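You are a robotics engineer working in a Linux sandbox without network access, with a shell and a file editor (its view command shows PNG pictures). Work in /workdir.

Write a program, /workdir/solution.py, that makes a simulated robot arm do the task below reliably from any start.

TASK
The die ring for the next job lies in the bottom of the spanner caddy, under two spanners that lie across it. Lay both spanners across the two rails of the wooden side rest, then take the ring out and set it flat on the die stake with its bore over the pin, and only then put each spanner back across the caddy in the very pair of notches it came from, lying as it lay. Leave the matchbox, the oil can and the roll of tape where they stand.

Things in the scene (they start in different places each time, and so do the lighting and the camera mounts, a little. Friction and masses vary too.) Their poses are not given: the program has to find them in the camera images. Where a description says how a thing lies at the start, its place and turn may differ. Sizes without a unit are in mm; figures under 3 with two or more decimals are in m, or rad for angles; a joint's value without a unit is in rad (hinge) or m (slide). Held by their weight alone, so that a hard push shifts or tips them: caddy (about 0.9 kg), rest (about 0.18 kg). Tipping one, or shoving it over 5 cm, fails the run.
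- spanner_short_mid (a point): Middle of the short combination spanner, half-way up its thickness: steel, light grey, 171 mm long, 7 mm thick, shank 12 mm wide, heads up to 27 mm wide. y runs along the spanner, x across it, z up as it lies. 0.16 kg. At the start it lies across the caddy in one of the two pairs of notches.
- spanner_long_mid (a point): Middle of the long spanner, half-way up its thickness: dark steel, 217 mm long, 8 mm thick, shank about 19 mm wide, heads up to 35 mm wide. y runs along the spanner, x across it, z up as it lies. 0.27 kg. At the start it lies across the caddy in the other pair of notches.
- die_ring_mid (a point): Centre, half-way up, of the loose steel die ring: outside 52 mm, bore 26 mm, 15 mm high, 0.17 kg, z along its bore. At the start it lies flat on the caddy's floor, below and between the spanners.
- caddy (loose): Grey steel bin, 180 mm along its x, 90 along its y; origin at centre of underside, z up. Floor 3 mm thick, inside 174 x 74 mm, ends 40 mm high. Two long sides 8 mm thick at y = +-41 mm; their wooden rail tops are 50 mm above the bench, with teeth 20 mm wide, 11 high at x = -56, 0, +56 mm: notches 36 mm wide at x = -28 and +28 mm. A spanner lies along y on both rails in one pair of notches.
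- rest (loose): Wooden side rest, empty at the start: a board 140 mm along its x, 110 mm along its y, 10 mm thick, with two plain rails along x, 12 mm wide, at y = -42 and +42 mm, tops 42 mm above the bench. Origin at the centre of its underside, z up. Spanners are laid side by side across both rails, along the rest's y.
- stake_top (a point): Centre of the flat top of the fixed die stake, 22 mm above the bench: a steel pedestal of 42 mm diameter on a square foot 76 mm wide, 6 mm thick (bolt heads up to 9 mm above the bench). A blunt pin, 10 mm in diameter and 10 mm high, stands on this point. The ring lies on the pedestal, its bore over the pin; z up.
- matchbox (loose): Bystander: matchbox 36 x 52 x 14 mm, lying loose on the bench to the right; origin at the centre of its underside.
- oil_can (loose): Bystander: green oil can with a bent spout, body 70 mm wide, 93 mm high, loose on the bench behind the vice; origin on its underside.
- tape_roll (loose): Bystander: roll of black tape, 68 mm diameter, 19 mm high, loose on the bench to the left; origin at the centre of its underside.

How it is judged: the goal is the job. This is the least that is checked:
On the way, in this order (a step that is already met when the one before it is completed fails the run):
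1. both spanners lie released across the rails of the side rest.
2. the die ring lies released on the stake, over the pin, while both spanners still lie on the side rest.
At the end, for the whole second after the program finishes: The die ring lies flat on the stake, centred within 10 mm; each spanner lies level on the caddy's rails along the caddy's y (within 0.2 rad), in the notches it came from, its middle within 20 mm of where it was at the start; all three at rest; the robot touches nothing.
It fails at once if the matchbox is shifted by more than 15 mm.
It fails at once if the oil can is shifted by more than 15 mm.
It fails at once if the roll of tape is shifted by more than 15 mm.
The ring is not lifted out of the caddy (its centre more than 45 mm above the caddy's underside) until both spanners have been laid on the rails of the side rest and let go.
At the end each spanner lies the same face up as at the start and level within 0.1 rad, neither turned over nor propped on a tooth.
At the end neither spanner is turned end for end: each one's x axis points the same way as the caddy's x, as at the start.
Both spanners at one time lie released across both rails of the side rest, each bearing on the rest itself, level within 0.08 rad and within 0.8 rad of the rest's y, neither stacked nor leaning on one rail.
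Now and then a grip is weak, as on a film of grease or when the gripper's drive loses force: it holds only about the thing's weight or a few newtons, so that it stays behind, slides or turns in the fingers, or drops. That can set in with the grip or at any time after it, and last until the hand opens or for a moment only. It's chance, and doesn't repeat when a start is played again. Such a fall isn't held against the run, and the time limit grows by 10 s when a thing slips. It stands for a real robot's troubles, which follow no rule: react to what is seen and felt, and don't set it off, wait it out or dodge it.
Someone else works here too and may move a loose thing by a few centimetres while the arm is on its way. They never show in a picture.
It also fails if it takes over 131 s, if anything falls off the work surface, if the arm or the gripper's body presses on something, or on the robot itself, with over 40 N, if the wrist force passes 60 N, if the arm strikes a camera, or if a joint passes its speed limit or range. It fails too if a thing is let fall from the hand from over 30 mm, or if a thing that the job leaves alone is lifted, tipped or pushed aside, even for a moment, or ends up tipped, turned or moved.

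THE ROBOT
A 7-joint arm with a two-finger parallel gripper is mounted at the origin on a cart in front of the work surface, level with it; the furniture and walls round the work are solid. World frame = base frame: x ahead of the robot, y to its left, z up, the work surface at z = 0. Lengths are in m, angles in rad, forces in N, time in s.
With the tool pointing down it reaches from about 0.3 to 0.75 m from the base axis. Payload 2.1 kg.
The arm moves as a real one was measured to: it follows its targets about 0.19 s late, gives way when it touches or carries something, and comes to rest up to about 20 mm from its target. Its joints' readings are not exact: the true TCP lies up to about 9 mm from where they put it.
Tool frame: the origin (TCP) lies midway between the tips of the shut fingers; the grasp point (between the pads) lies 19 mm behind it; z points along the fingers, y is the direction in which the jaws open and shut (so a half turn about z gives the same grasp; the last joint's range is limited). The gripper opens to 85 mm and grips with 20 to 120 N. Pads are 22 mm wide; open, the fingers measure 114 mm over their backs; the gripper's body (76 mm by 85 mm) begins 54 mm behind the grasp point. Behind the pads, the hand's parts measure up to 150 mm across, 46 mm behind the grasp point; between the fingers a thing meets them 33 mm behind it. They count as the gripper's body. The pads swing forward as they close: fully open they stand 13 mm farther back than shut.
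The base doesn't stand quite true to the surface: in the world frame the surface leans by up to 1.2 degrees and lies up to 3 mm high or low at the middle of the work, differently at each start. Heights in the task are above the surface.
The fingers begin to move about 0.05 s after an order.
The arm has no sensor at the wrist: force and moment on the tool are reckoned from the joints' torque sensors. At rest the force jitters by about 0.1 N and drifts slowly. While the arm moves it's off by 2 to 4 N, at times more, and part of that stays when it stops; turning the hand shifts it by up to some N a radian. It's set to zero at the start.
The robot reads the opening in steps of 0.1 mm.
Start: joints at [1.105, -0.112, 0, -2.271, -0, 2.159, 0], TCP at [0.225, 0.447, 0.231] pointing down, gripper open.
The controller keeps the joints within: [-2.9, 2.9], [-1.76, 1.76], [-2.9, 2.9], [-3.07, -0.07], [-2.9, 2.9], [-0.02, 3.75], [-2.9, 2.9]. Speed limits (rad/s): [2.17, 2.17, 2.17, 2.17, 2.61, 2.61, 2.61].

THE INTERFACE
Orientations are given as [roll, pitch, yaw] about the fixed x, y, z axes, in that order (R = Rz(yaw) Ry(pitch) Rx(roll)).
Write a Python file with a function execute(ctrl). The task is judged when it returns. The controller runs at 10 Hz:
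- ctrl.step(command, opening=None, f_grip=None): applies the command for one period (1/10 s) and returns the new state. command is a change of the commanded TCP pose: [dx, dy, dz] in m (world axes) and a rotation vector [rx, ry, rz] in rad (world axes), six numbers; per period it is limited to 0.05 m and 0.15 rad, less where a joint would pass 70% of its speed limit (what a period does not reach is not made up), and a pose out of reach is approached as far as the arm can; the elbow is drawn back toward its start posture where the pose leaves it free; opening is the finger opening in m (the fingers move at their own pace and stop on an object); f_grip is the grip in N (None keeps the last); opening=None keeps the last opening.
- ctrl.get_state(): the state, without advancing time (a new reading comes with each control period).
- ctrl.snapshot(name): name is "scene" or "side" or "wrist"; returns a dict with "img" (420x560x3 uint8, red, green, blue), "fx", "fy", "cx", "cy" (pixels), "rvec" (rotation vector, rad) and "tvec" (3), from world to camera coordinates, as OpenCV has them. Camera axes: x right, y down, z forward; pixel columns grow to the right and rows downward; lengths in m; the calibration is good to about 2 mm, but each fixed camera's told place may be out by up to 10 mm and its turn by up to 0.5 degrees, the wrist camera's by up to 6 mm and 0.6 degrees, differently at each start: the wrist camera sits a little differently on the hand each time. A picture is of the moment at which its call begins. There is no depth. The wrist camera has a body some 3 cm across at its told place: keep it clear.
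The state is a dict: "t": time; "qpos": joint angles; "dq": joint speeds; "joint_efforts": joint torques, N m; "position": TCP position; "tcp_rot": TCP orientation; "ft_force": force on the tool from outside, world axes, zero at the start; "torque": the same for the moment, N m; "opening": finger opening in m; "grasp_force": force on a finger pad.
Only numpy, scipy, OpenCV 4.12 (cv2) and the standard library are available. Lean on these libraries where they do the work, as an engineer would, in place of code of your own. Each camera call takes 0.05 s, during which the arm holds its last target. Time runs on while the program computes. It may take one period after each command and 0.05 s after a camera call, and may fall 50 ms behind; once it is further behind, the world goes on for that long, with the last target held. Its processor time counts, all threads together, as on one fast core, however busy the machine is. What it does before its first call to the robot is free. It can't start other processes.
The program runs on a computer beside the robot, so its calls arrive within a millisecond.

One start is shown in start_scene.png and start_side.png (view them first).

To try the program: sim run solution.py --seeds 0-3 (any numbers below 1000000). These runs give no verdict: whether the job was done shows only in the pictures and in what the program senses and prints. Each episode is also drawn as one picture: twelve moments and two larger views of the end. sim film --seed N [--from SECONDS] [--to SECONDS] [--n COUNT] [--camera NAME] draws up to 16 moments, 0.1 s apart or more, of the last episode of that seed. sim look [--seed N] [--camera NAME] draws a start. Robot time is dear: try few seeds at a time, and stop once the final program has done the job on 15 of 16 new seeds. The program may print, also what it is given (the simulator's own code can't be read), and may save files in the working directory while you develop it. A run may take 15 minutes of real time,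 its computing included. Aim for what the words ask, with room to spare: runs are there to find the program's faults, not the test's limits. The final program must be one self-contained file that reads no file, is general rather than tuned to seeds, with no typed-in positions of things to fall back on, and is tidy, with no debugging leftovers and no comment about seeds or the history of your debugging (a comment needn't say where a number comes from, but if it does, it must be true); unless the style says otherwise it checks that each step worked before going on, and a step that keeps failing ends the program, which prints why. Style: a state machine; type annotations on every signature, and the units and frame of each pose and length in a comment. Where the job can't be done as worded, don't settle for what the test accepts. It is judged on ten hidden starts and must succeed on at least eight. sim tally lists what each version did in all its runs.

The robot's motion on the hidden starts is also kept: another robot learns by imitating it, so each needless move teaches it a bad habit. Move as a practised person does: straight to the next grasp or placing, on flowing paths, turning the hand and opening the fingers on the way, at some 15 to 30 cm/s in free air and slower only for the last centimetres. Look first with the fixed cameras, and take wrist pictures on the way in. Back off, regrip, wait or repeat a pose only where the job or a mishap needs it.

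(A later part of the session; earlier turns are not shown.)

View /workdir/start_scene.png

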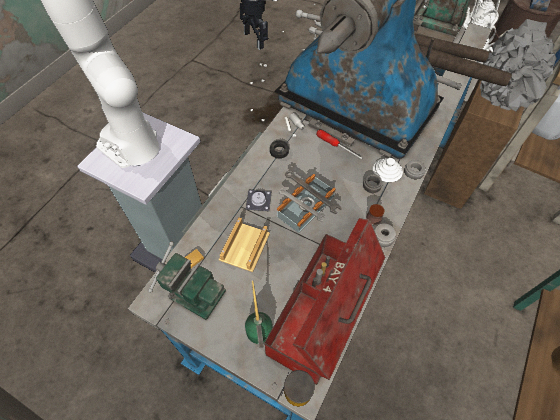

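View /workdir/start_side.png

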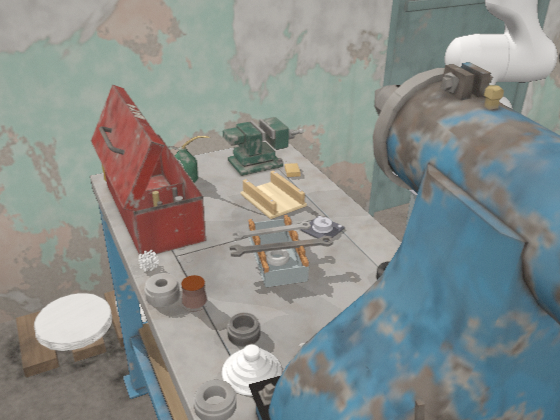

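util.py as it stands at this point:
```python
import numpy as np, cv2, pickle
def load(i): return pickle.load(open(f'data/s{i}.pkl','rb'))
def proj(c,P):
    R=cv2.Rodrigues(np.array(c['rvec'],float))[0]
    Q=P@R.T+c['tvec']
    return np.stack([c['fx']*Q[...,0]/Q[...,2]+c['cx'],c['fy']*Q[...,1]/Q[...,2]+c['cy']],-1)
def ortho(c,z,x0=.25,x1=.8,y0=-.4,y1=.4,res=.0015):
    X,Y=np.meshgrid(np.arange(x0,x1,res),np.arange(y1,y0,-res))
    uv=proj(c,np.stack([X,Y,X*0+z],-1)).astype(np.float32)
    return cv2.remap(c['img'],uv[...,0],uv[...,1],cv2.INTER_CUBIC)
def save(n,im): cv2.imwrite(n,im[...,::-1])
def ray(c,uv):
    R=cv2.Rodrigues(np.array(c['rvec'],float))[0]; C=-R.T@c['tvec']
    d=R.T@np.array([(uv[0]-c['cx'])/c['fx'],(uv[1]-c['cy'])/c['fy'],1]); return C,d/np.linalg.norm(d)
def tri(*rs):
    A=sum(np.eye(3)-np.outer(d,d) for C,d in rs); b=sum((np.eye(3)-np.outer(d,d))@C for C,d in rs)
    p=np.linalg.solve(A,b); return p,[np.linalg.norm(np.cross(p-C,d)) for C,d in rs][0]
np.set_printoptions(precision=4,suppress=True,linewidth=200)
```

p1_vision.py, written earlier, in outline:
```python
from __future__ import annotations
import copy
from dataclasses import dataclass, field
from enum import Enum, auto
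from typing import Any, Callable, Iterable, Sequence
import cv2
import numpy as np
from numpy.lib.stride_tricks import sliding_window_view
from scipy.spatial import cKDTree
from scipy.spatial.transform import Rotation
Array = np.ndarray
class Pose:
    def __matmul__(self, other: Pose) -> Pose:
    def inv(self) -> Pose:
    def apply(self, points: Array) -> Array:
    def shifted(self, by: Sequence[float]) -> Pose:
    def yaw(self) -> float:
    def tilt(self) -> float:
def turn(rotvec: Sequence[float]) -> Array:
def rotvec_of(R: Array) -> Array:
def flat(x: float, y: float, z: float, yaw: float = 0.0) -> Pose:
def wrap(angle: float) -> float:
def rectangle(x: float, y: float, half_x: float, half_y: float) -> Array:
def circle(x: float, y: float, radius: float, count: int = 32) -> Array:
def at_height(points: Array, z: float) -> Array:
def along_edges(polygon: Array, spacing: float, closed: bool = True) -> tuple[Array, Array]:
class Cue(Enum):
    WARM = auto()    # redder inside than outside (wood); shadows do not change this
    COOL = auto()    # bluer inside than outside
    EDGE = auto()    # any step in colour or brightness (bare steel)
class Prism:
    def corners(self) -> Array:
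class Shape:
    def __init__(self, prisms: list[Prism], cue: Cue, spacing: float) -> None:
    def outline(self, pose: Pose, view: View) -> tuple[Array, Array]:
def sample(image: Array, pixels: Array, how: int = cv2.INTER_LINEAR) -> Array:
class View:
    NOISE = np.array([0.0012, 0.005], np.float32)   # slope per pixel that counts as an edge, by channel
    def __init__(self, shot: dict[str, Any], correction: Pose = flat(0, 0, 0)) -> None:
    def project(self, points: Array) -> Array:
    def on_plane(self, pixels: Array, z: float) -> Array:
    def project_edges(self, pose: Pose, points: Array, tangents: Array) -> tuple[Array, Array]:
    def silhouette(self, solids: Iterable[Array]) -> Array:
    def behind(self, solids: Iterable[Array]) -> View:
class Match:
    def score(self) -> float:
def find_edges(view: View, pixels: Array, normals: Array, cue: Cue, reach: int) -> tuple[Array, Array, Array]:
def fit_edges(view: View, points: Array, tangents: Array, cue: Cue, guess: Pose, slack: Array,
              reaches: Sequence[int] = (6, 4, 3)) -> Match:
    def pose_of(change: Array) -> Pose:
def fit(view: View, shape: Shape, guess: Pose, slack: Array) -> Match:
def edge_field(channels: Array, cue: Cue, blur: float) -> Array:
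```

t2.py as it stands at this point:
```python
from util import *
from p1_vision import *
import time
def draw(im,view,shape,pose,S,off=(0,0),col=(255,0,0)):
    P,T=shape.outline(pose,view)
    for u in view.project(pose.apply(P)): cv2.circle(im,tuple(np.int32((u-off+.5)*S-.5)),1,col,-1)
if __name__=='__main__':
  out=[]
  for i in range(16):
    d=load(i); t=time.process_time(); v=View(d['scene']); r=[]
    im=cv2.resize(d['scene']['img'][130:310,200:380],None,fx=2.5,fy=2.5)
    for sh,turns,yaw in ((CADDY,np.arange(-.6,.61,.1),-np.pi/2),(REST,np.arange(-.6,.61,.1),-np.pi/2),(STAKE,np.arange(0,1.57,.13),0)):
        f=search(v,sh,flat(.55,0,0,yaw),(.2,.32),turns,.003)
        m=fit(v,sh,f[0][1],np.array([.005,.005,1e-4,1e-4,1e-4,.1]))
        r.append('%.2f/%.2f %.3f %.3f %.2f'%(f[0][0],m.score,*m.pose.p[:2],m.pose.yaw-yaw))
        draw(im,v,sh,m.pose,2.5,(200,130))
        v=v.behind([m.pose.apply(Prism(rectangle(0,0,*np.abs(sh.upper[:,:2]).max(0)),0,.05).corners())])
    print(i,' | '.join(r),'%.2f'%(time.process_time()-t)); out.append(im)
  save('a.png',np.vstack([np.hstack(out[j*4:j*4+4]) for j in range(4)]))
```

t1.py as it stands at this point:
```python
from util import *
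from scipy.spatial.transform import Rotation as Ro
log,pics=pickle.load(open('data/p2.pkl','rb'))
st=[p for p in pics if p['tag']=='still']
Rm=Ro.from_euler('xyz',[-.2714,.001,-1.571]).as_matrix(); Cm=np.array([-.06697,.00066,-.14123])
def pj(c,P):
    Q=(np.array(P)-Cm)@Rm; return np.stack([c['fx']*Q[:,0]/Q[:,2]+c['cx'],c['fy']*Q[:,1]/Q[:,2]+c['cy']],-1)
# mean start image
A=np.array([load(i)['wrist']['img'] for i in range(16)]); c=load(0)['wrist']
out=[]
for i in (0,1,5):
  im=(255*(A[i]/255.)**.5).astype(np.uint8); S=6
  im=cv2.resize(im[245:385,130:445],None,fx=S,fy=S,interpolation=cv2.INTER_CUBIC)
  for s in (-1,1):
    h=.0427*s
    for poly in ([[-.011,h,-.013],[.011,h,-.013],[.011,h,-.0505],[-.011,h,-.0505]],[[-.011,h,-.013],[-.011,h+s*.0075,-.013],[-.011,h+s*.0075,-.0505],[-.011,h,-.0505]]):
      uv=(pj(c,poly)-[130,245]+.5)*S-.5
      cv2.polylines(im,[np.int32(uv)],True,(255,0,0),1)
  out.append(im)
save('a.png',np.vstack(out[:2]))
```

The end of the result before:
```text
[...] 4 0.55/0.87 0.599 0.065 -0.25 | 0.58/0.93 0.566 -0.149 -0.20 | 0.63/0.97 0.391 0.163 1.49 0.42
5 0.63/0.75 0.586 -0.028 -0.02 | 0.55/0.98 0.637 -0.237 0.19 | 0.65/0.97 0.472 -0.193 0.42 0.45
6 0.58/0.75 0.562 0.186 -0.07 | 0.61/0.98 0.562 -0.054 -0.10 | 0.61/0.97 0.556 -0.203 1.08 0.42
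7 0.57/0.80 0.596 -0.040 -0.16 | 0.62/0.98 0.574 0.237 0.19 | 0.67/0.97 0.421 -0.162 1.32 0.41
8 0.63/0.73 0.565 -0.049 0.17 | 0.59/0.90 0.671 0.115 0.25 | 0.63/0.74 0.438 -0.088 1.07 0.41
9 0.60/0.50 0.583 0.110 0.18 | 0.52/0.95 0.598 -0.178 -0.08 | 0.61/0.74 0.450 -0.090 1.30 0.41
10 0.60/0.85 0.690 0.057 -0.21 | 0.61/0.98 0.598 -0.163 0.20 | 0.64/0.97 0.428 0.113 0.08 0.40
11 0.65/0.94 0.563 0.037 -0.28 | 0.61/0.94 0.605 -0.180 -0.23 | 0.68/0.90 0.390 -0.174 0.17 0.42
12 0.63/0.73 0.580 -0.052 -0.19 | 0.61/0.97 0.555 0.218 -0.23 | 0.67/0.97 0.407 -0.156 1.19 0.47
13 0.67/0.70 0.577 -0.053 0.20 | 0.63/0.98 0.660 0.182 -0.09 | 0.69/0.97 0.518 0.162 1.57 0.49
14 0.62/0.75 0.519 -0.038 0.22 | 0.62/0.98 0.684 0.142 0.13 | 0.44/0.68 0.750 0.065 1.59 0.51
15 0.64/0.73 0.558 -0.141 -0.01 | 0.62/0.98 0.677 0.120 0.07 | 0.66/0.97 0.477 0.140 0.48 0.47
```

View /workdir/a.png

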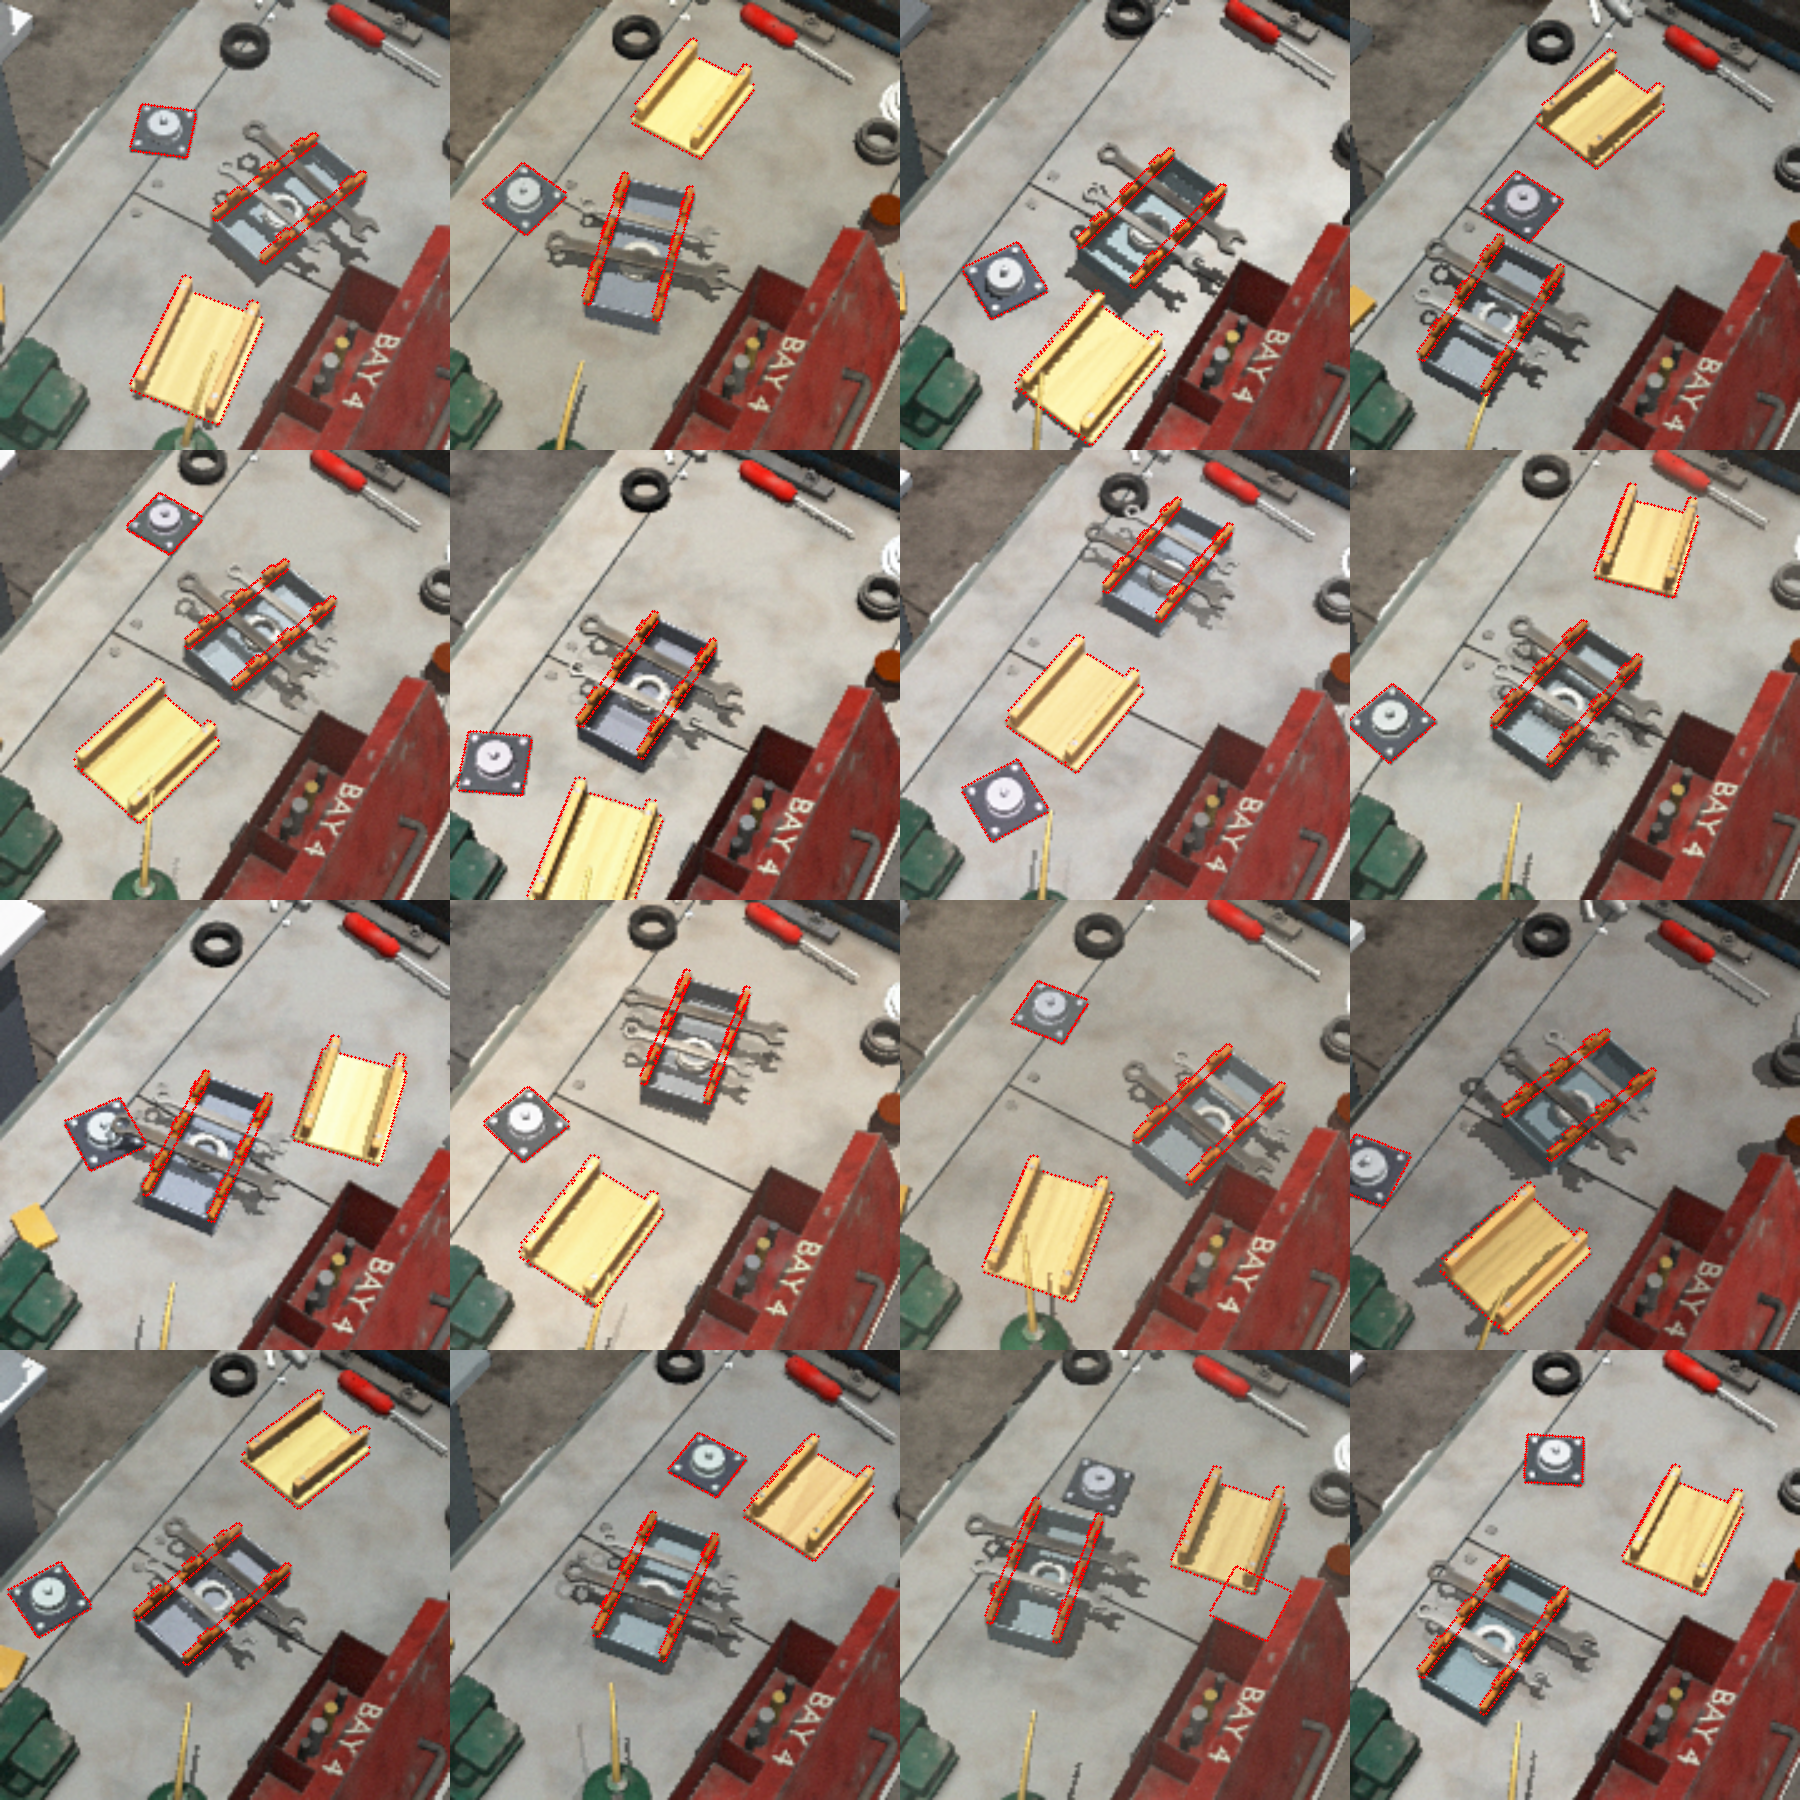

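```bash
cd /workdir; export OMP_NUM_THREADS=1; cat > t3.py <<'E'
from util import *
from p1_vision import *
from t2 import draw
MOUNT=Pose(Rotation.from_euler('xyz',[-.2714,.001,-1.571]).as_matrix(),np.array([-.06697,.00066,-.14123]))
def back(op): return .057*(np.cos(.107)-np.cos(np.arcsin(op/2/.057-np.sin(.107))))
def pad_edges(op,a=.0016,b=.0066,L=.0375):
    P=[];T=[]
    for s in (-1,1):
        h=op/2; z=-back(op)
        for line in ([[-.011,h+a,z-L+.002],[-.011,h+a,z-.001]],[[-.011,h+b,z-L+.002],[-.011,h+b,z-.001]],[[-.011,h+a+.0005,z],[-.011,h+b-.0005,z]],
             [[-.009,h,z],[.009,h,z]],[[.011,h,z-.002],[.011,h,z-.025]]):
            l=np.array(line)*[1,s,1]
            p,t=along_edges(l,.0007 if abs(l[0,1]-l[1,1])>0 else .002,False); P.append(p);T.append(t)
    return np.vstack(P),np.vstack(T)
def calib(shot,op,**k):
    v=View(shot); tool=v.told@MOUNT.inv(); P,T=pad_edges(op,**k)
    px,n=v.project_edges(tool,P,T); r=np.array([24,24])
    sc=correlate(edge_field(v.channels,Cue.EDGE,1.),px,n,Cue.EDGE,r); _,s,_,w=cv2.minMaxLoc(sc)
    sh=(w-r)*.135/v.focal
    g=tool.shifted(v.pose.R@[*sh,0])
    m=fit_edges(v,P,T,Cue.EDGE,g,np.array([.004,.004,.004,.006,.006,.006]),(5,3,2,2))
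    corr=MOUNT.inv()@m.pose.inv()@v.told
    px,n=v.project_edges(m.pose,P,T); o,f,_=find_edges(v,px,n,Cue.EDGE,2)
    return corr,m,s,px,np.sqrt(np.mean(o[f]**2))
if __name__=='__main__':
  out=[];A=[]
  for i in range(16):
    d=load(i); corr,m,s,px,rms=calib(d['wrist'],.0854)
    e=(View(d['wrist']).told@MOUNT.inv()).inv()@m.pose; A.append(e.p)
    print(i,'%.2f %.2f %.2f'%(s,m.score,rms),e.p*1000,rotvec_of(e.R))
    im=cv2.resize((255*(d['wrist']['img'][235:345,140:440]/255)**.5).astype(np.uint8),None,fx=3,fy=3)
    for u in px: cv2.circle(im,tuple(np.int32((u-(140,235)+.5)*3-.5)),1,(255,0,0),-1)
    out.append(im)
  print(np.mean(A,0))
  save('a.png',np.vstack([np.hstack(out[j*2:j*2+2]) for j in range(3)]))
  log,pics=pickle.load(open('data/p2.pkl','rb'))
  st=[p for p in pics if p['tag']=='still']
  for i in (0,1,2,3,11,12,13,14,15):
    corr,m,s,px,rms=calib(st[i],st[i]['s']['opening']); e=(View(st[i]).told@MOUNT.inv()).inv()@m.pose
    print(st[i]['s']['opening'],'%.2f %.2f %.2f'%(s,m.score,rms),e.p*1000,rotvec_of(e.R))
  corr=calib(st[0],.0854)[0]; out=[]
  for sh,g,ids in ((CADDY,flat(.62,.055,0,-1.86),(1,2,3,11,12)),(REST,flat(.621,-.172,0,-1.44),(1,12,13)),(STAKE,flat(.414,.091,0,.37),(0,14,15))):
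    for i in ids:
      v=View(st[i],corr); v.clear[(v.rgb.max(2)<55)]=0; v.clear=cv2.erode(v.clear,np.ones((5,5)))
      f=search(v,sh,g,(.04,.04),[-.06,0,.06],.002); m=fit(v,sh,f[0][1],np.array([.005,.005,.006,.01,.01,.05])); m=fit(v,sh,m.pose,np.array([.005,.005,.006,.01,.01,.05]))
      print(i,'%.2f %.2f %.2f %.2f'%(f[0][0],m.across_x,m.across_y,m.seen),m.pose.p*1000,Rotation.from_matrix(m.pose.R).as_euler('xyz'))
      if i in(2,13,15):
        c=np.int32(v.project(m.pose.p))-[140,90]; im=cv2.resize(st[i]['img'][c[1]:c[1]+200,c[0]:c[0]+280],None,fx=3.5,fy=3.5,interpolation=cv2.INTER_CUBIC); draw(im,v,sh,m.pose,3.5,c,(0,0,255)); out.append(im)
  save('b.png',np.hstack(out[:2]))
E
python3 t3.py
```

View /workdir/a.png

View /workdir/b.png

```text
0 0.83 0.23 0.62 [ 3.8507 -3.102  -1.1952] [-0.0024 -0.0003 -0.002 ]
1 0.87 0.23 0.57 [ 3.0944  2.9253 -0.9039] [-0.0014  0.0005 -0.0012]
2 0.88 0.46 0.75 [ 5.2515 -1.6032 -0.8364] [-0.0015  0.0003 -0.002 ]
3 0.77 0.38 0.63 [ 0.2737 -1.3257 -2.2981] [-0.0014 -0.0001 -0.0015]
4 0.67 0.37 0.76 [-0.4019 -1.5149  2.2579] [0.0016 0.0005 0.0022]
5 0.72 0.08 0.72 [-3.3091 -2.541   2.2664] [ 0.0004  0.0001 -0.0005]
6 0.70 0.31 0.74 [ 0.7961 -3.1419 -3.5031] [ 0.0003 -0.0001  0.0004]
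7 0.81 0.46 0.55 [ 0.8875  0.5034 -1.4365] [-0.0006  0.0007 -0.001 ]
8 0.76 0.23 0.57 [ 0.8493 -3.5294 -1.3269] [ 0.0004 -0.0006  0.0003]
9 0.80 0.46 0.56 [ 2.0884  1.0608 -1.1863] [ 0.0018 -0.0006  0.0011]
10 0.74 0.26 0.80 [4.2862 2.5206 0.2815] [-0.0005  0.0003 -0.0013]
11 0.79 0.46 0.76 [ 5.4451 -2.4956  0.2525] [-0.0008  0.0003 -0.0015]
12 0.70 0.38 0.67 [-1.2414 -0.6874 -3.4723] [-0.0006 -0.     -0.0006]
13 0.73 0.15 0.63 [ 1.0051 -4.0488 -2.6276] [ 0.0011 -0.0004  0.001 ]
14 0.86 0.08 0.52 [ 3.3918 -2.564  -0.6237] [-0.0009  0.0002 -0.0007]
15 0.64 0.46 0.47 [-0.2358  4.3115 -3.5968] [-0.0015  0.0012 -0.0015]
[ 0.0016 -0.001  -0.0011]
0.085412 0.79 0.00 0.61 [ 4.0149 -3.0887 -1.4766] [-0.0027  0.0006 -0.0017]
0.085412 0.81 0.00 0.52 [ 4.0117 -3.0648 -1.5834] [-0.003   0.0006 -0.0019]
0.04506400000000001 0.74 0.85 0.58 [ 4.2462 -3.1247 -3.8832] [-0.0002  0.0007  0.0002]
0.04506400000000001 0.83 0.92 0.49 [ 4.2492 -3.1293 -4.0804] [-0.0006  0.0008 -0.0004]
0.0 0.62 0.21 0.94 [ 4.7622 -3.026  -2.7822] [-0.0009  0.0002  0.0006]
0.020043000000000002 0.87 0.92 0.49 [ 4.3641 -2.9946 -4.4564] [-0.0014  0.0005  0.0005]
0.052007000000000005 0.88 0.74 0.57 [ 4.1466 -3.1169 -4.075 ] [-0.0006  0.0007 -0.0005]
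0.069954 0.87 0.46 0.74 [ 4.0749 -3.241  -3.6724] [0.0008 0.0009 0.0019]
0.08501900000000001 0.84 0.00 0.44 [ 4.0156 -3.1017 -1.4012] [-0.0029  0.0004 -0.0019]
1 0.49 0.82 0.77 0.93 [635.7578  40.8996   6.2627] [ 0.0005  0.001  -1.8166]
2 0.34 0.80 0.69 0.70 [634.9782  41.9665   5.4198] [-0.0022 -0.0029 -1.8155]
3 0.31 0.88 0.72 0.64 [634.5255  42.6585   5.2366] [-0.0036 -0.0007 -1.8132]
11 0.40 0.92 0.81 0.68 [635.4681  41.2662   5.3354] [-0.0009 -0.0018 -1.8161]
12 0.34 0.43 0.78 0.62 [625.3525  40.8835   1.9789] [-0.0002 -0.0023 -1.8143]
1 0.36 0.97 0.97 0.62 [ 650.617  -186.9643    3.2809] [ 0.0064 -0.0025 -1.39  ]
12 0.45 0.97 0.89 0.84 [ 638.5871 -183.875     3.7958] [ 0.0061 -0.0062 -1.3862]
13 0.44 0.97 0.90 0.85 [ 638.3948 -182.6712    3.6292] [ 0.0061 -0.0068 -1.3853]
0 0.64 0.97 0.97 1.00 [438.6742  69.8656   1.2266] [ 0.0003 -0.0002  0.4025]
14 0.65 0.97 0.97 1.00 [436.0919  73.8253   2.24  ] [-0.0011  0.0003  0.4057]
15 0.64 0.97 0.97 1.00 [435.1972  75.8515   3.3029] [-0.0027  0.0001  0.4052]
```

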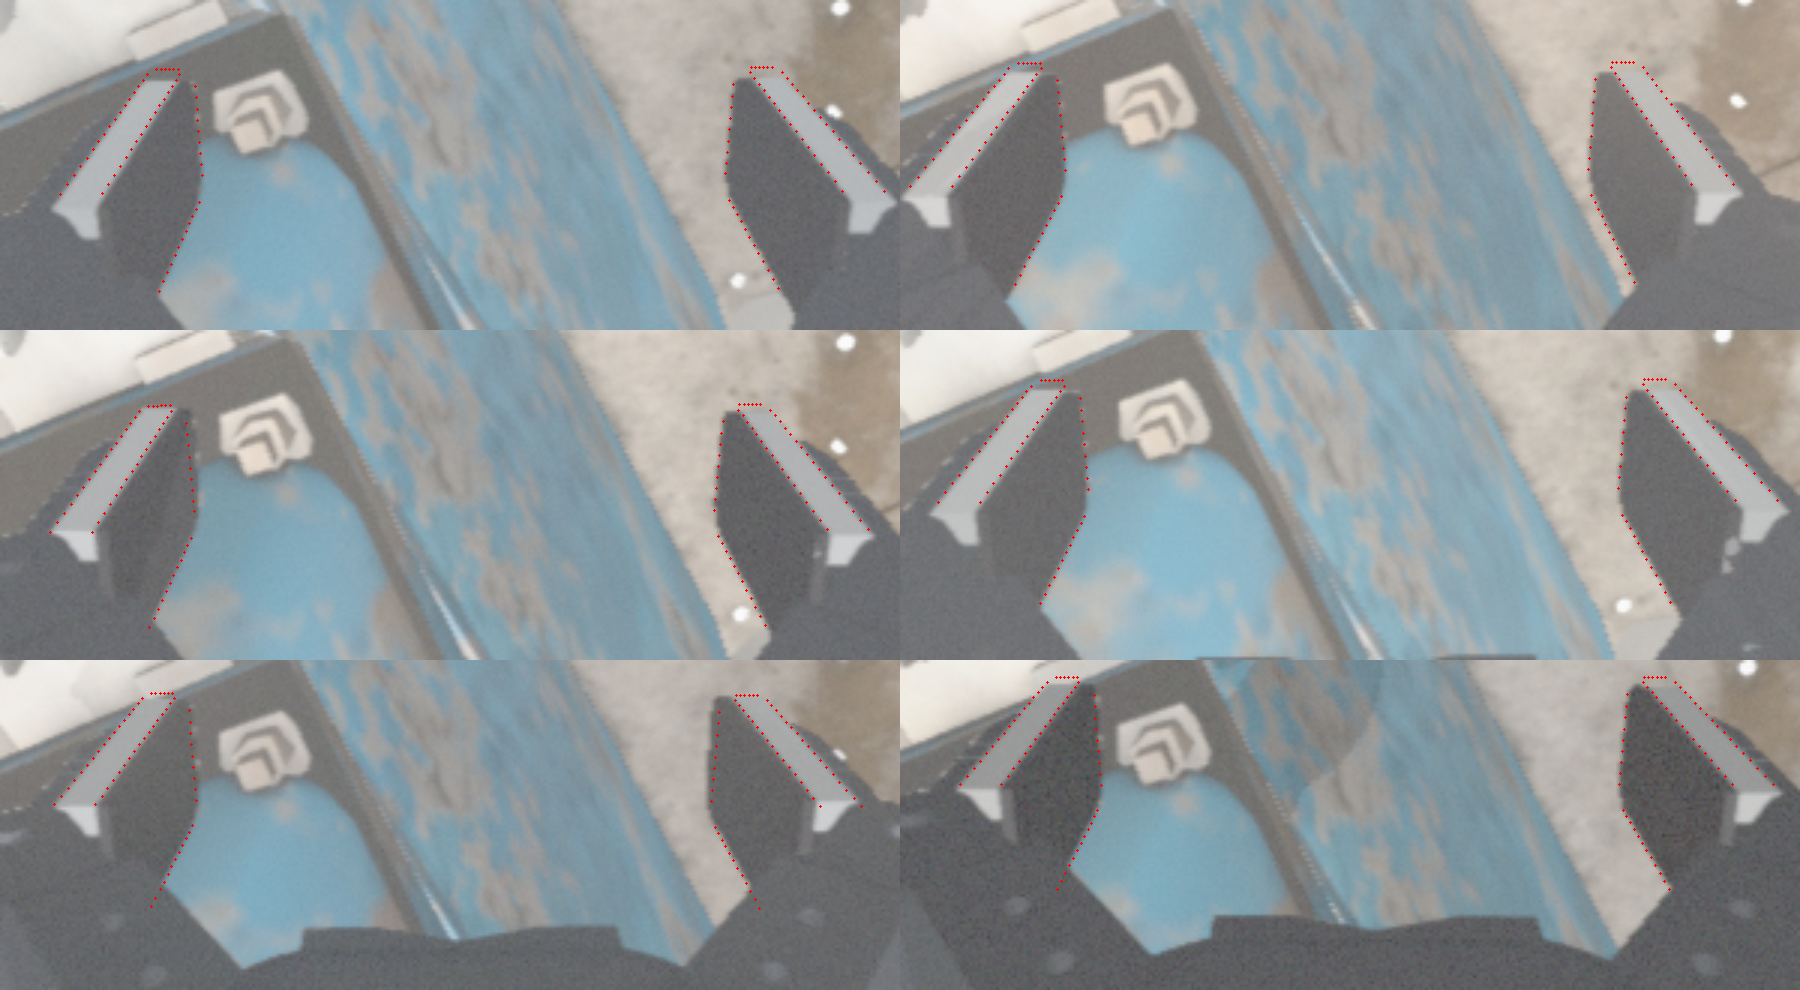

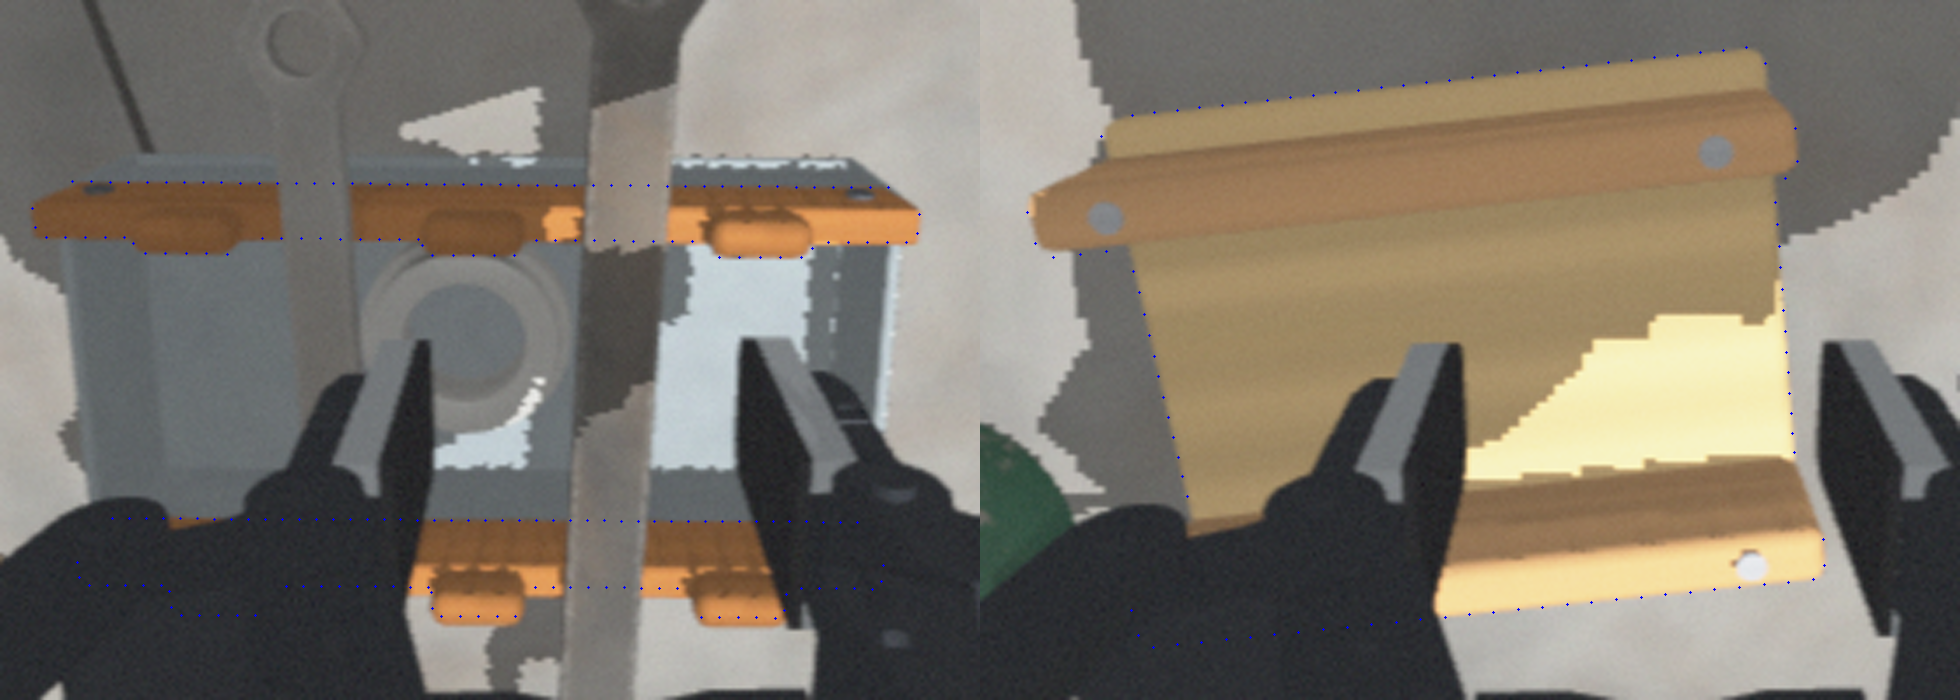

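```bash
cd /workdir; export OMP_NUM_THREADS=1; cat > t4.py <<'E'
from t3 import *
log,pics=pickle.load(open('data/p2.pkl','rb'))
st=[p for p in pics if p['tag']=='still']
corr=calib(st[2],.045)[0]
sl=np.array([.005,.005,.006,.04,.04,.05])
for z0,zt in ((.036,.06),(.034,.06),(.032,.06),(.030,.06),(.032,.061),(.032,.059)):
  C=Shape([Prism(rectangle(0, y, 0.090, 0.004), z0, CADDY_RAIL) for y in (-0.041, 0.041)]+ [Prism(rectangle(x, y, 0.010, 0.004), CADDY_RAIL, zt) for x in (-0.056, 0, 0.056) for y in (-0.041, 0.041)], Cue.WARM, 0.004)
  for i in (1,2,3):
    v=View(st[i],corr); v.clear[(v.rgb.max(2)<55)]=0; v.clear=cv2.erode(v.clear,np.ones((5,5)))
    m=fit(v,C,flat(.635,.042,.005,-1.815),sl); m=fit(v,C,m.pose,sl)
    P,T=C.outline(m.pose,v); o,f,_=find_edges(v,*v.project_edges(m.pose,P,T),Cue.WARM,3)
    print(z0,zt,i,'%.2f %.2f rms %.2f mean %.2f'%(m.across_x,m.across_y,np.sqrt(np.mean(o[f]**2)),o[f].mean()),m.pose.p*1000,Rotation.from_matrix(m.pose.R).as_euler('xyz'))
    if z0==.032 and zt==.06 and i==1: cad=m.pose; vv=v
for sh,g,ids in ((REST,flat(.6385,-.183,.003,-1.386),(12,13)),(STAKE,flat(.436,.074,.002,.40),(14,15))):
  for i in ids:
    v=View(st[i],corr); v.clear[(v.rgb.max(2)<55)]=0; v.clear=cv2.erode(v.clear,np.ones((5,5)))
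    m=fit(v,sh,g,sl); m=fit(v,sh,m.pose,sl);print(m.score,m.pose.p*1000,Rotation.from_matrix(m.pose.R).as_euler('xyz'))
# spanner strips, 0.125 mm per pixel, grid every 10 mm
out=[]
for x0,z in ((-.028,.058),(.028,.057)):
  Y,X=np.meshgrid(np.arange(-.12,.12,.000125),np.arange(-.025,.025,.000125)+x0)
  uv=vv.project(cad.apply(np.stack([X,Y,X*0+z],2))).astype(np.float32)
  im=cv2.remap(st[1]['img'],uv,None,cv2.INTER_CUBIC)
  g=np.log(im.astype(np.float32).mean(2)+1); g=np.clip(128+(g-cv2.GaussianBlur(g,(0,0),25))*600,0,255).astype(np.uint8)
  for a in (im,np.dstack([g]*3)):
    a=a.copy(); a[::80,::4]=(255,0,0); a[::4,::80]=(255,0,0); out.append(a)
save('a.png',np.vstack(out))
d=load(0)
save('b.png',np.hstack([cv2.resize(d['scene']['img'][0:200,250:500],None,fx=3,fy=3),cv2.resize(d['side']['img'],None,fx=600/420,fy=600/420)]))
E
python3 t4.py
```

View /workdir/a.png

View /workdir/b.png

```text
0.036 0.06 1 0.73 0.78 rms 0.61 mean 0.11 [635.5264  40.7127   3.8499] [ 0.0002  0.0068 -1.8124]
0.036 0.06 2 0.60 0.65 rms 0.84 mean 0.17 [634.7165  42.7521   5.243 ] [ 0.0048  0.0003 -1.8123]
0.036 0.06 3 0.88 0.73 rms 0.49 mean 0.08 [634.2541  42.5817   2.7991] [-0.0049 -0.0034 -1.8116]
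0.034 0.06 1 0.80 0.81 rms 0.46 mean -0.03 [636.7262  40.1253   3.722 ] [ 0.0202  0.0012 -1.8136]
0.034 0.06 2 0.80 0.82 rms 0.47 mean 0.08 [635.888   41.4025   4.0939] [ 0.0201 -0.0106 -1.8155]
0.034 0.06 3 0.88 0.75 rms 0.47 mean 0.01 [635.4945  42.126    3.2385] [ 0.014  -0.0044 -1.8131]
0.032 0.06 1 0.80 0.82 rms 0.39 mean -0.07 [638.2618  39.7286   2.8633] [ 0.0427 -0.0045 -1.815 ]
0.032 0.06 2 0.80 0.81 rms 0.34 mean -0.04 [637.1056  41.0657   3.7044] [ 0.0372 -0.0103 -1.8155]
0.032 0.06 3 0.62 0.78 rms 0.38 mean -0.00 [636.8243  41.3163   3.4788] [ 0.0371 -0.0112 -1.8158]
0.03 0.06 1 0.60 0.81 rms 0.50 mean -0.08 [639.8321  39.5281   1.8353] [ 0.0651 -0.0092 -1.8164]
0.03 0.06 2 0.44 0.81 rms 0.53 mean -0.04 [638.3877  39.5652   2.8403] [ 0.0586 -0.0179 -1.818 ]
0.03 0.06 3 0.62 0.80 rms 0.50 mean -0.02 [637.9672  40.7904   3.8986] [ 0.0578 -0.0143 -1.817 ]
0.032 0.061 1 0.55 0.81 rms 0.49 mean -0.07 [638.7993  39.9522   2.1599] [ 0.0489 -0.0062 -1.8156]
0.032 0.061 2 0.50 0.79 rms 0.56 mean 0.06 [638.053   41.2879   2.3007] [ 0.0468 -0.0051 -1.8136]
0.032 0.061 3 0.38 0.78 rms 0.57 mean 0.02 [637.3562  41.281    2.7871] [ 0.0434 -0.0081 -1.8143]
0.032 0.059 1 0.80 0.82 rms 0.36 mean -0.09 [637.7172  39.6939   3.6957] [ 0.0359 -0.0039 -1.8149]
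0.032 0.059 2 0.89 0.81 rms 0.29 mean -0.03 [636.6977  41.1324   4.3476] [ 0.032  -0.0062 -1.8144]
0.032 0.059 3 0.88 0.78 rms 0.29 mean -0.04 [636.4996  41.9092   3.9659] [ 0.0306 -0.0057 -1.8138]
0.9361702127659575 [ 638.6454 -184.1544    1.6726] [ 0.0293 -0.012  -1.3829]
0.972972972972973 [ 638.4033 -182.8064    1.3161] [ 0.0311 -0.0107 -1.3828]
0.9743589743589743 [435.8684  73.4865  -0.2613] [-0.0067  0.0038  0.4072]
0.9743589743589743 [435.0288  75.7264   0.6593] [-0.0103  0.0003  0.4063]
```

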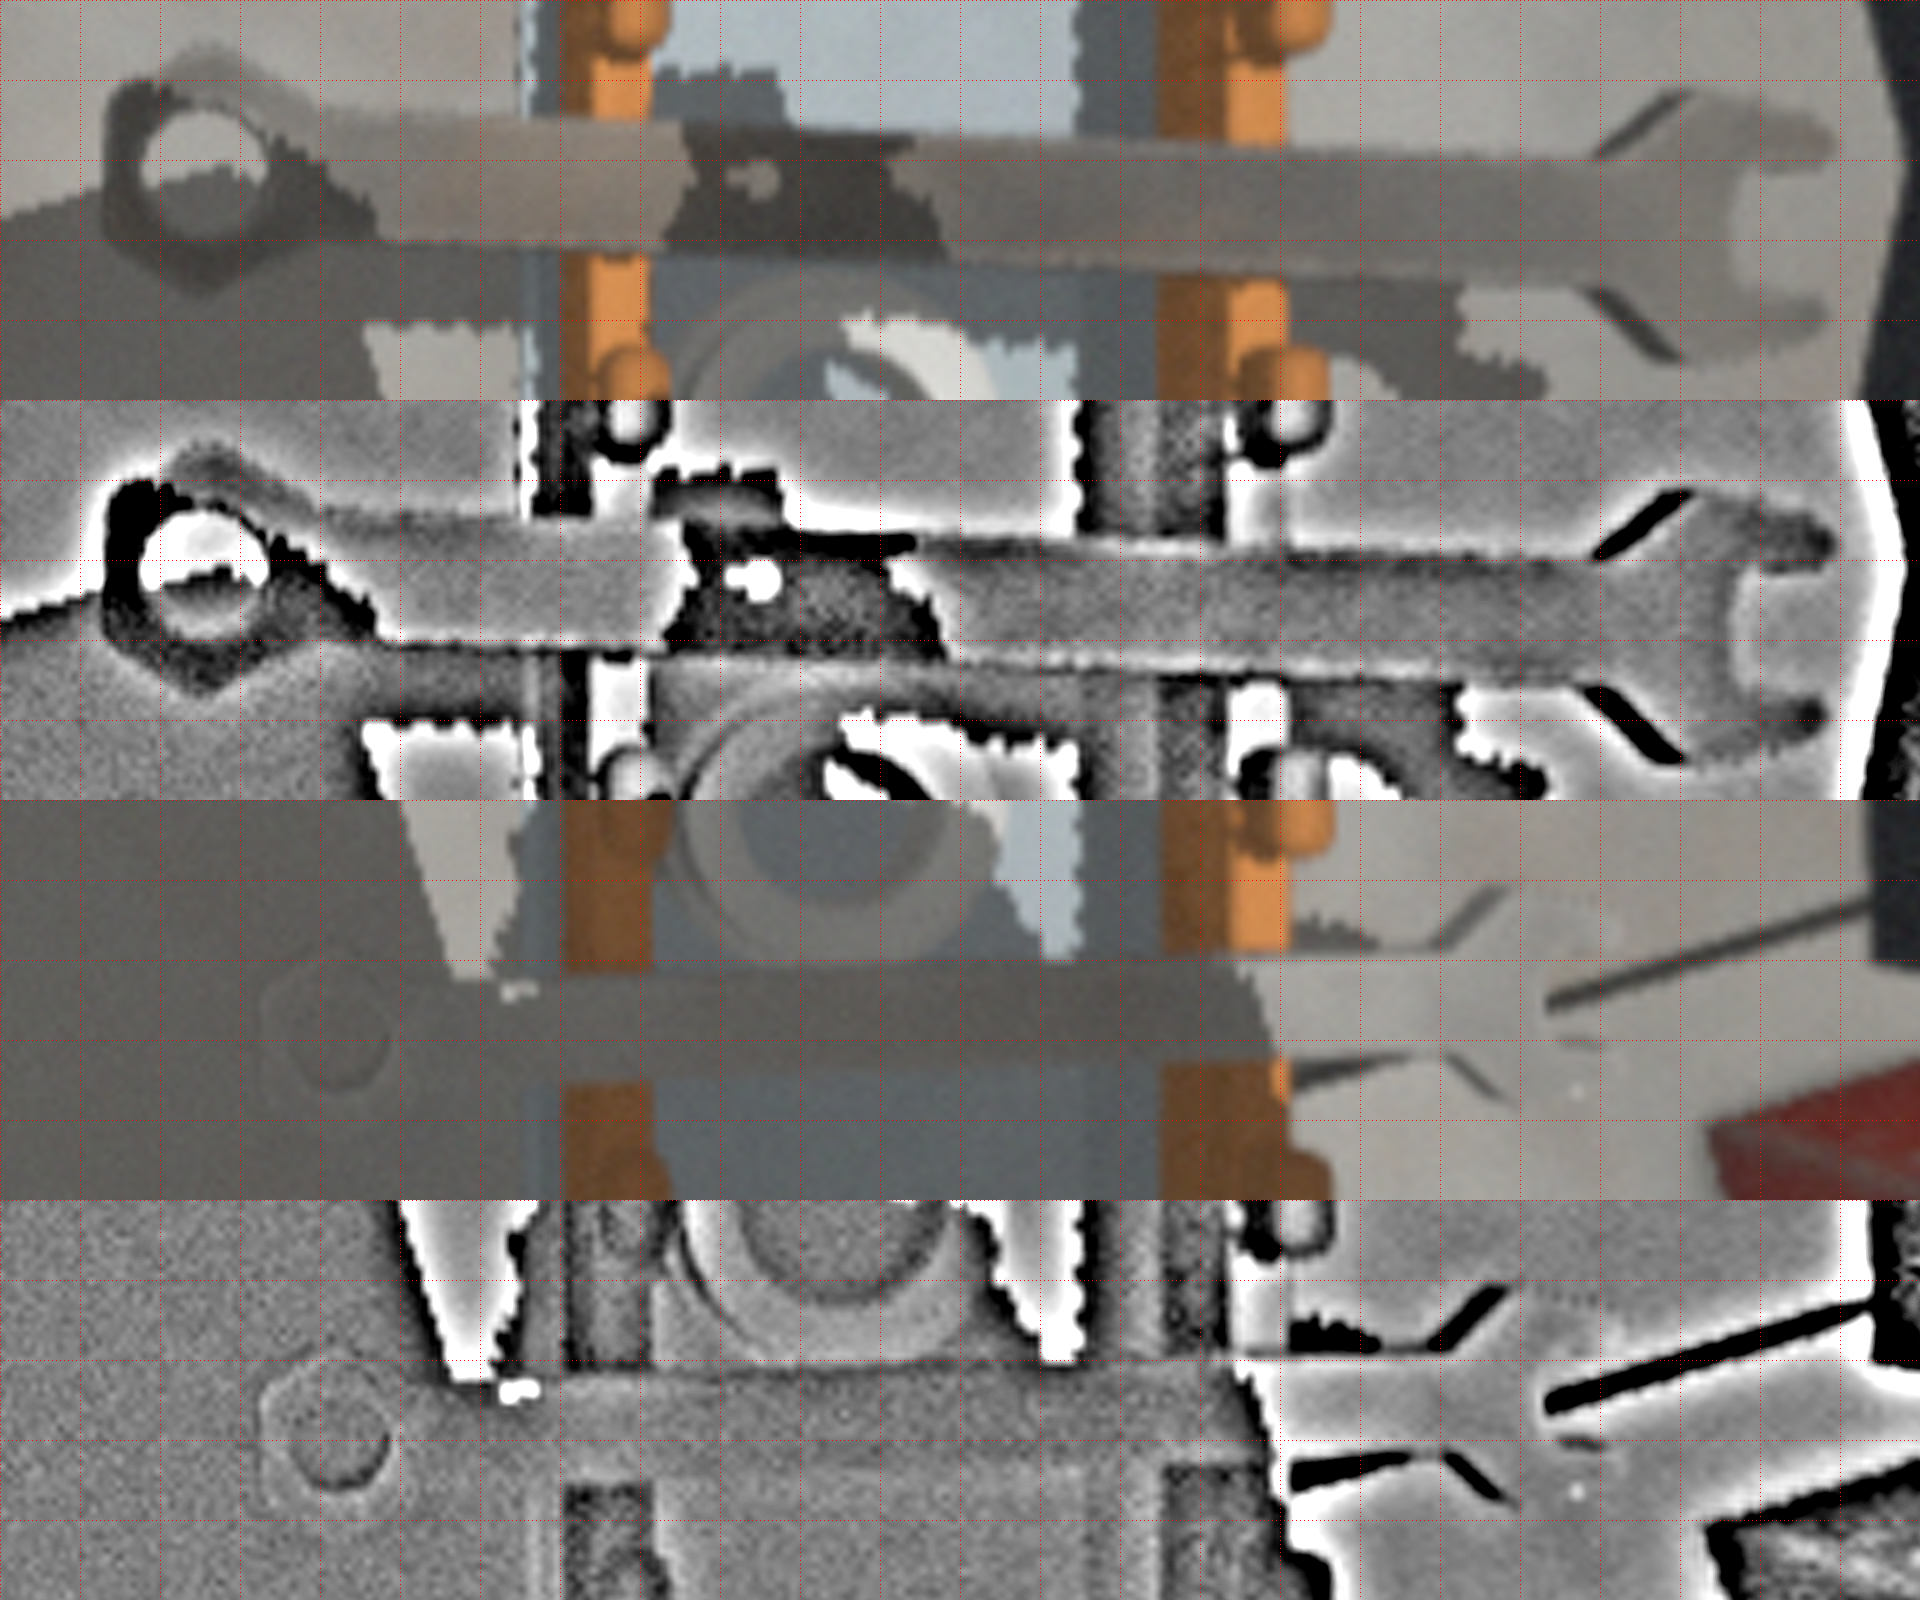

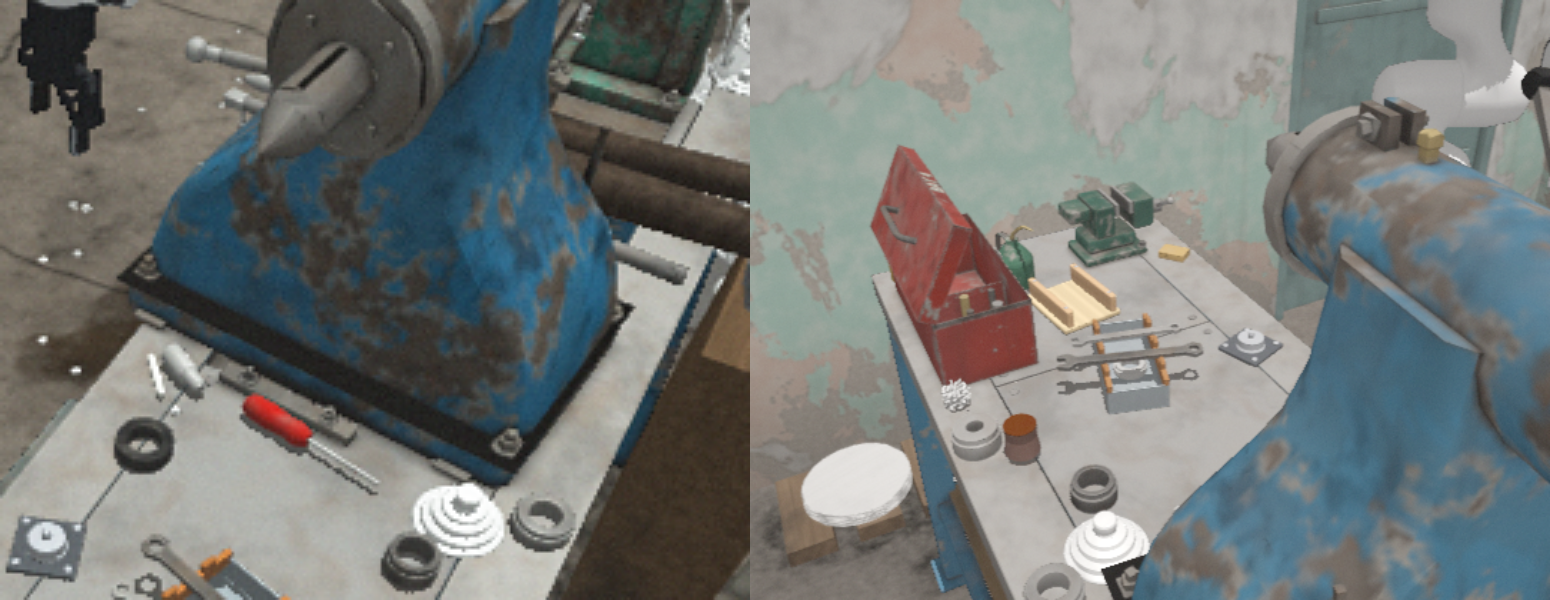

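```bash
cd /workdir; python3 -c "
from util import *
d=load(0)
S=lambda u,v:ray(d['scene'],(250+u/3,v/3)); D=lambda u,v:ray(d['side'],((u-750)*.7,v*.7))
print(tri(S(262,150),D(1268,145)), tri(S(345,45),D(1280,133)))
C,dd=S(262,150)
for z in (.3,.35,.4,.45,.5): p=C+dd*(z-C[2])/dd[2]; print(p,proj(d['side'],p)/.7+[750,0])
for uv in ((120,280),(515,475)): C,dd=S(*uv); print(C+dd*(.04-C[2])/dd[2])
log,_=pickle.load(open('data/p2.pkl','rb'))
t=np.array([s['t'] for c,s in log]); c=np.array([c[:3] for c,s in log]); p=np.array([s['position'] for c,s in log])
tt=np.arange(0,t[-1],.01); cc=np.stack([np.interp(tt,np.stack([t-.1,t-.0999],1).ravel(),np.stack([np.r_[c[:1,k],c[:-1,k]],c[:,k]],1).ravel()) for k in range(3)],1)
from scipy.signal import lfilter
for delay in (.04,.08,.12,.16):
  for tau in (.03,.06,.09,.12,.15):
    a=np.exp(-.01/tau); f=lfilter([1-a],[1,-a],cc-cc[0],axis=0)+cc[0]
    m=np.stack([np.interp(t-delay,tt,f[:,k]) for k in range(3)],1); print(delay,tau,(p-m).std(0)*1000,end=' | ')
  print()
"
```

```text
(array([0.5433, 0.263 , 0.436 ]), np.float64(0.007815003328312602)) (array([0.5795, 0.3431, 0.4909]), np.float64(0.017781328385975226))
[0.4617 0.4624 0.3   ] [1438.3261  313.5466]
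[0.4886 0.3924 0.35  ] [1379.9424  248.2433]
[0.5155 0.3223 0.4   ] [1323.6785  185.3111]
[0.5424 0.2522 0.45  ] [1269.4211  124.6231]
[0.5692 0.1821 0.5   ] [1217.0647   66.0615]
[0.2857 0.485  0.04  ]
[0.8317 0.4206 0.04  ]
0.04 0.03 [11.9172 13.4863  7.5961] | 0.04 0.06 [10.4099 11.2705  6.6934] | 0.04 0.09 [8.9731 9.1595 5.8194] | 0.04 0.12 [7.655  7.2034 5.0082] | 0.04 0.15 [6.4987 5.4688 4.2788] | 
0.08 0.03 [10.0425 10.6519  6.4766] | 0.08 0.06 [8.4504 8.2377 5.4889] | 0.08 0.09 [7.1467 6.2421 4.6484] | 0.08 0.12 [6.0357 4.511  3.8952] | 0.08 0.15 [5.1895 3.2903 3.2526] | 
0.12 0.03 [7.6776 6.8452 5.0041] | 0.12 0.06 [6.6575 5.2672 4.3045] | 0.12 0.09 [5.661  3.6725 3.5687] | 0.12 0.12 [4.9224 2.6745 2.9234] | 0.12 0.15 [4.5912 2.9898 2.4443] | 
0.16 0.03 [6.8544 5.596  4.4415] | 0.16 0.06 [5.5877 3.5298 3.4941] | 0.16 0.09 [4.8097 2.4659 2.7656] | 0.16 0.12 [4.5446 3.046  2.2662] | 0.16 0.15 [4.8062 4.5757 2.0716] |
```

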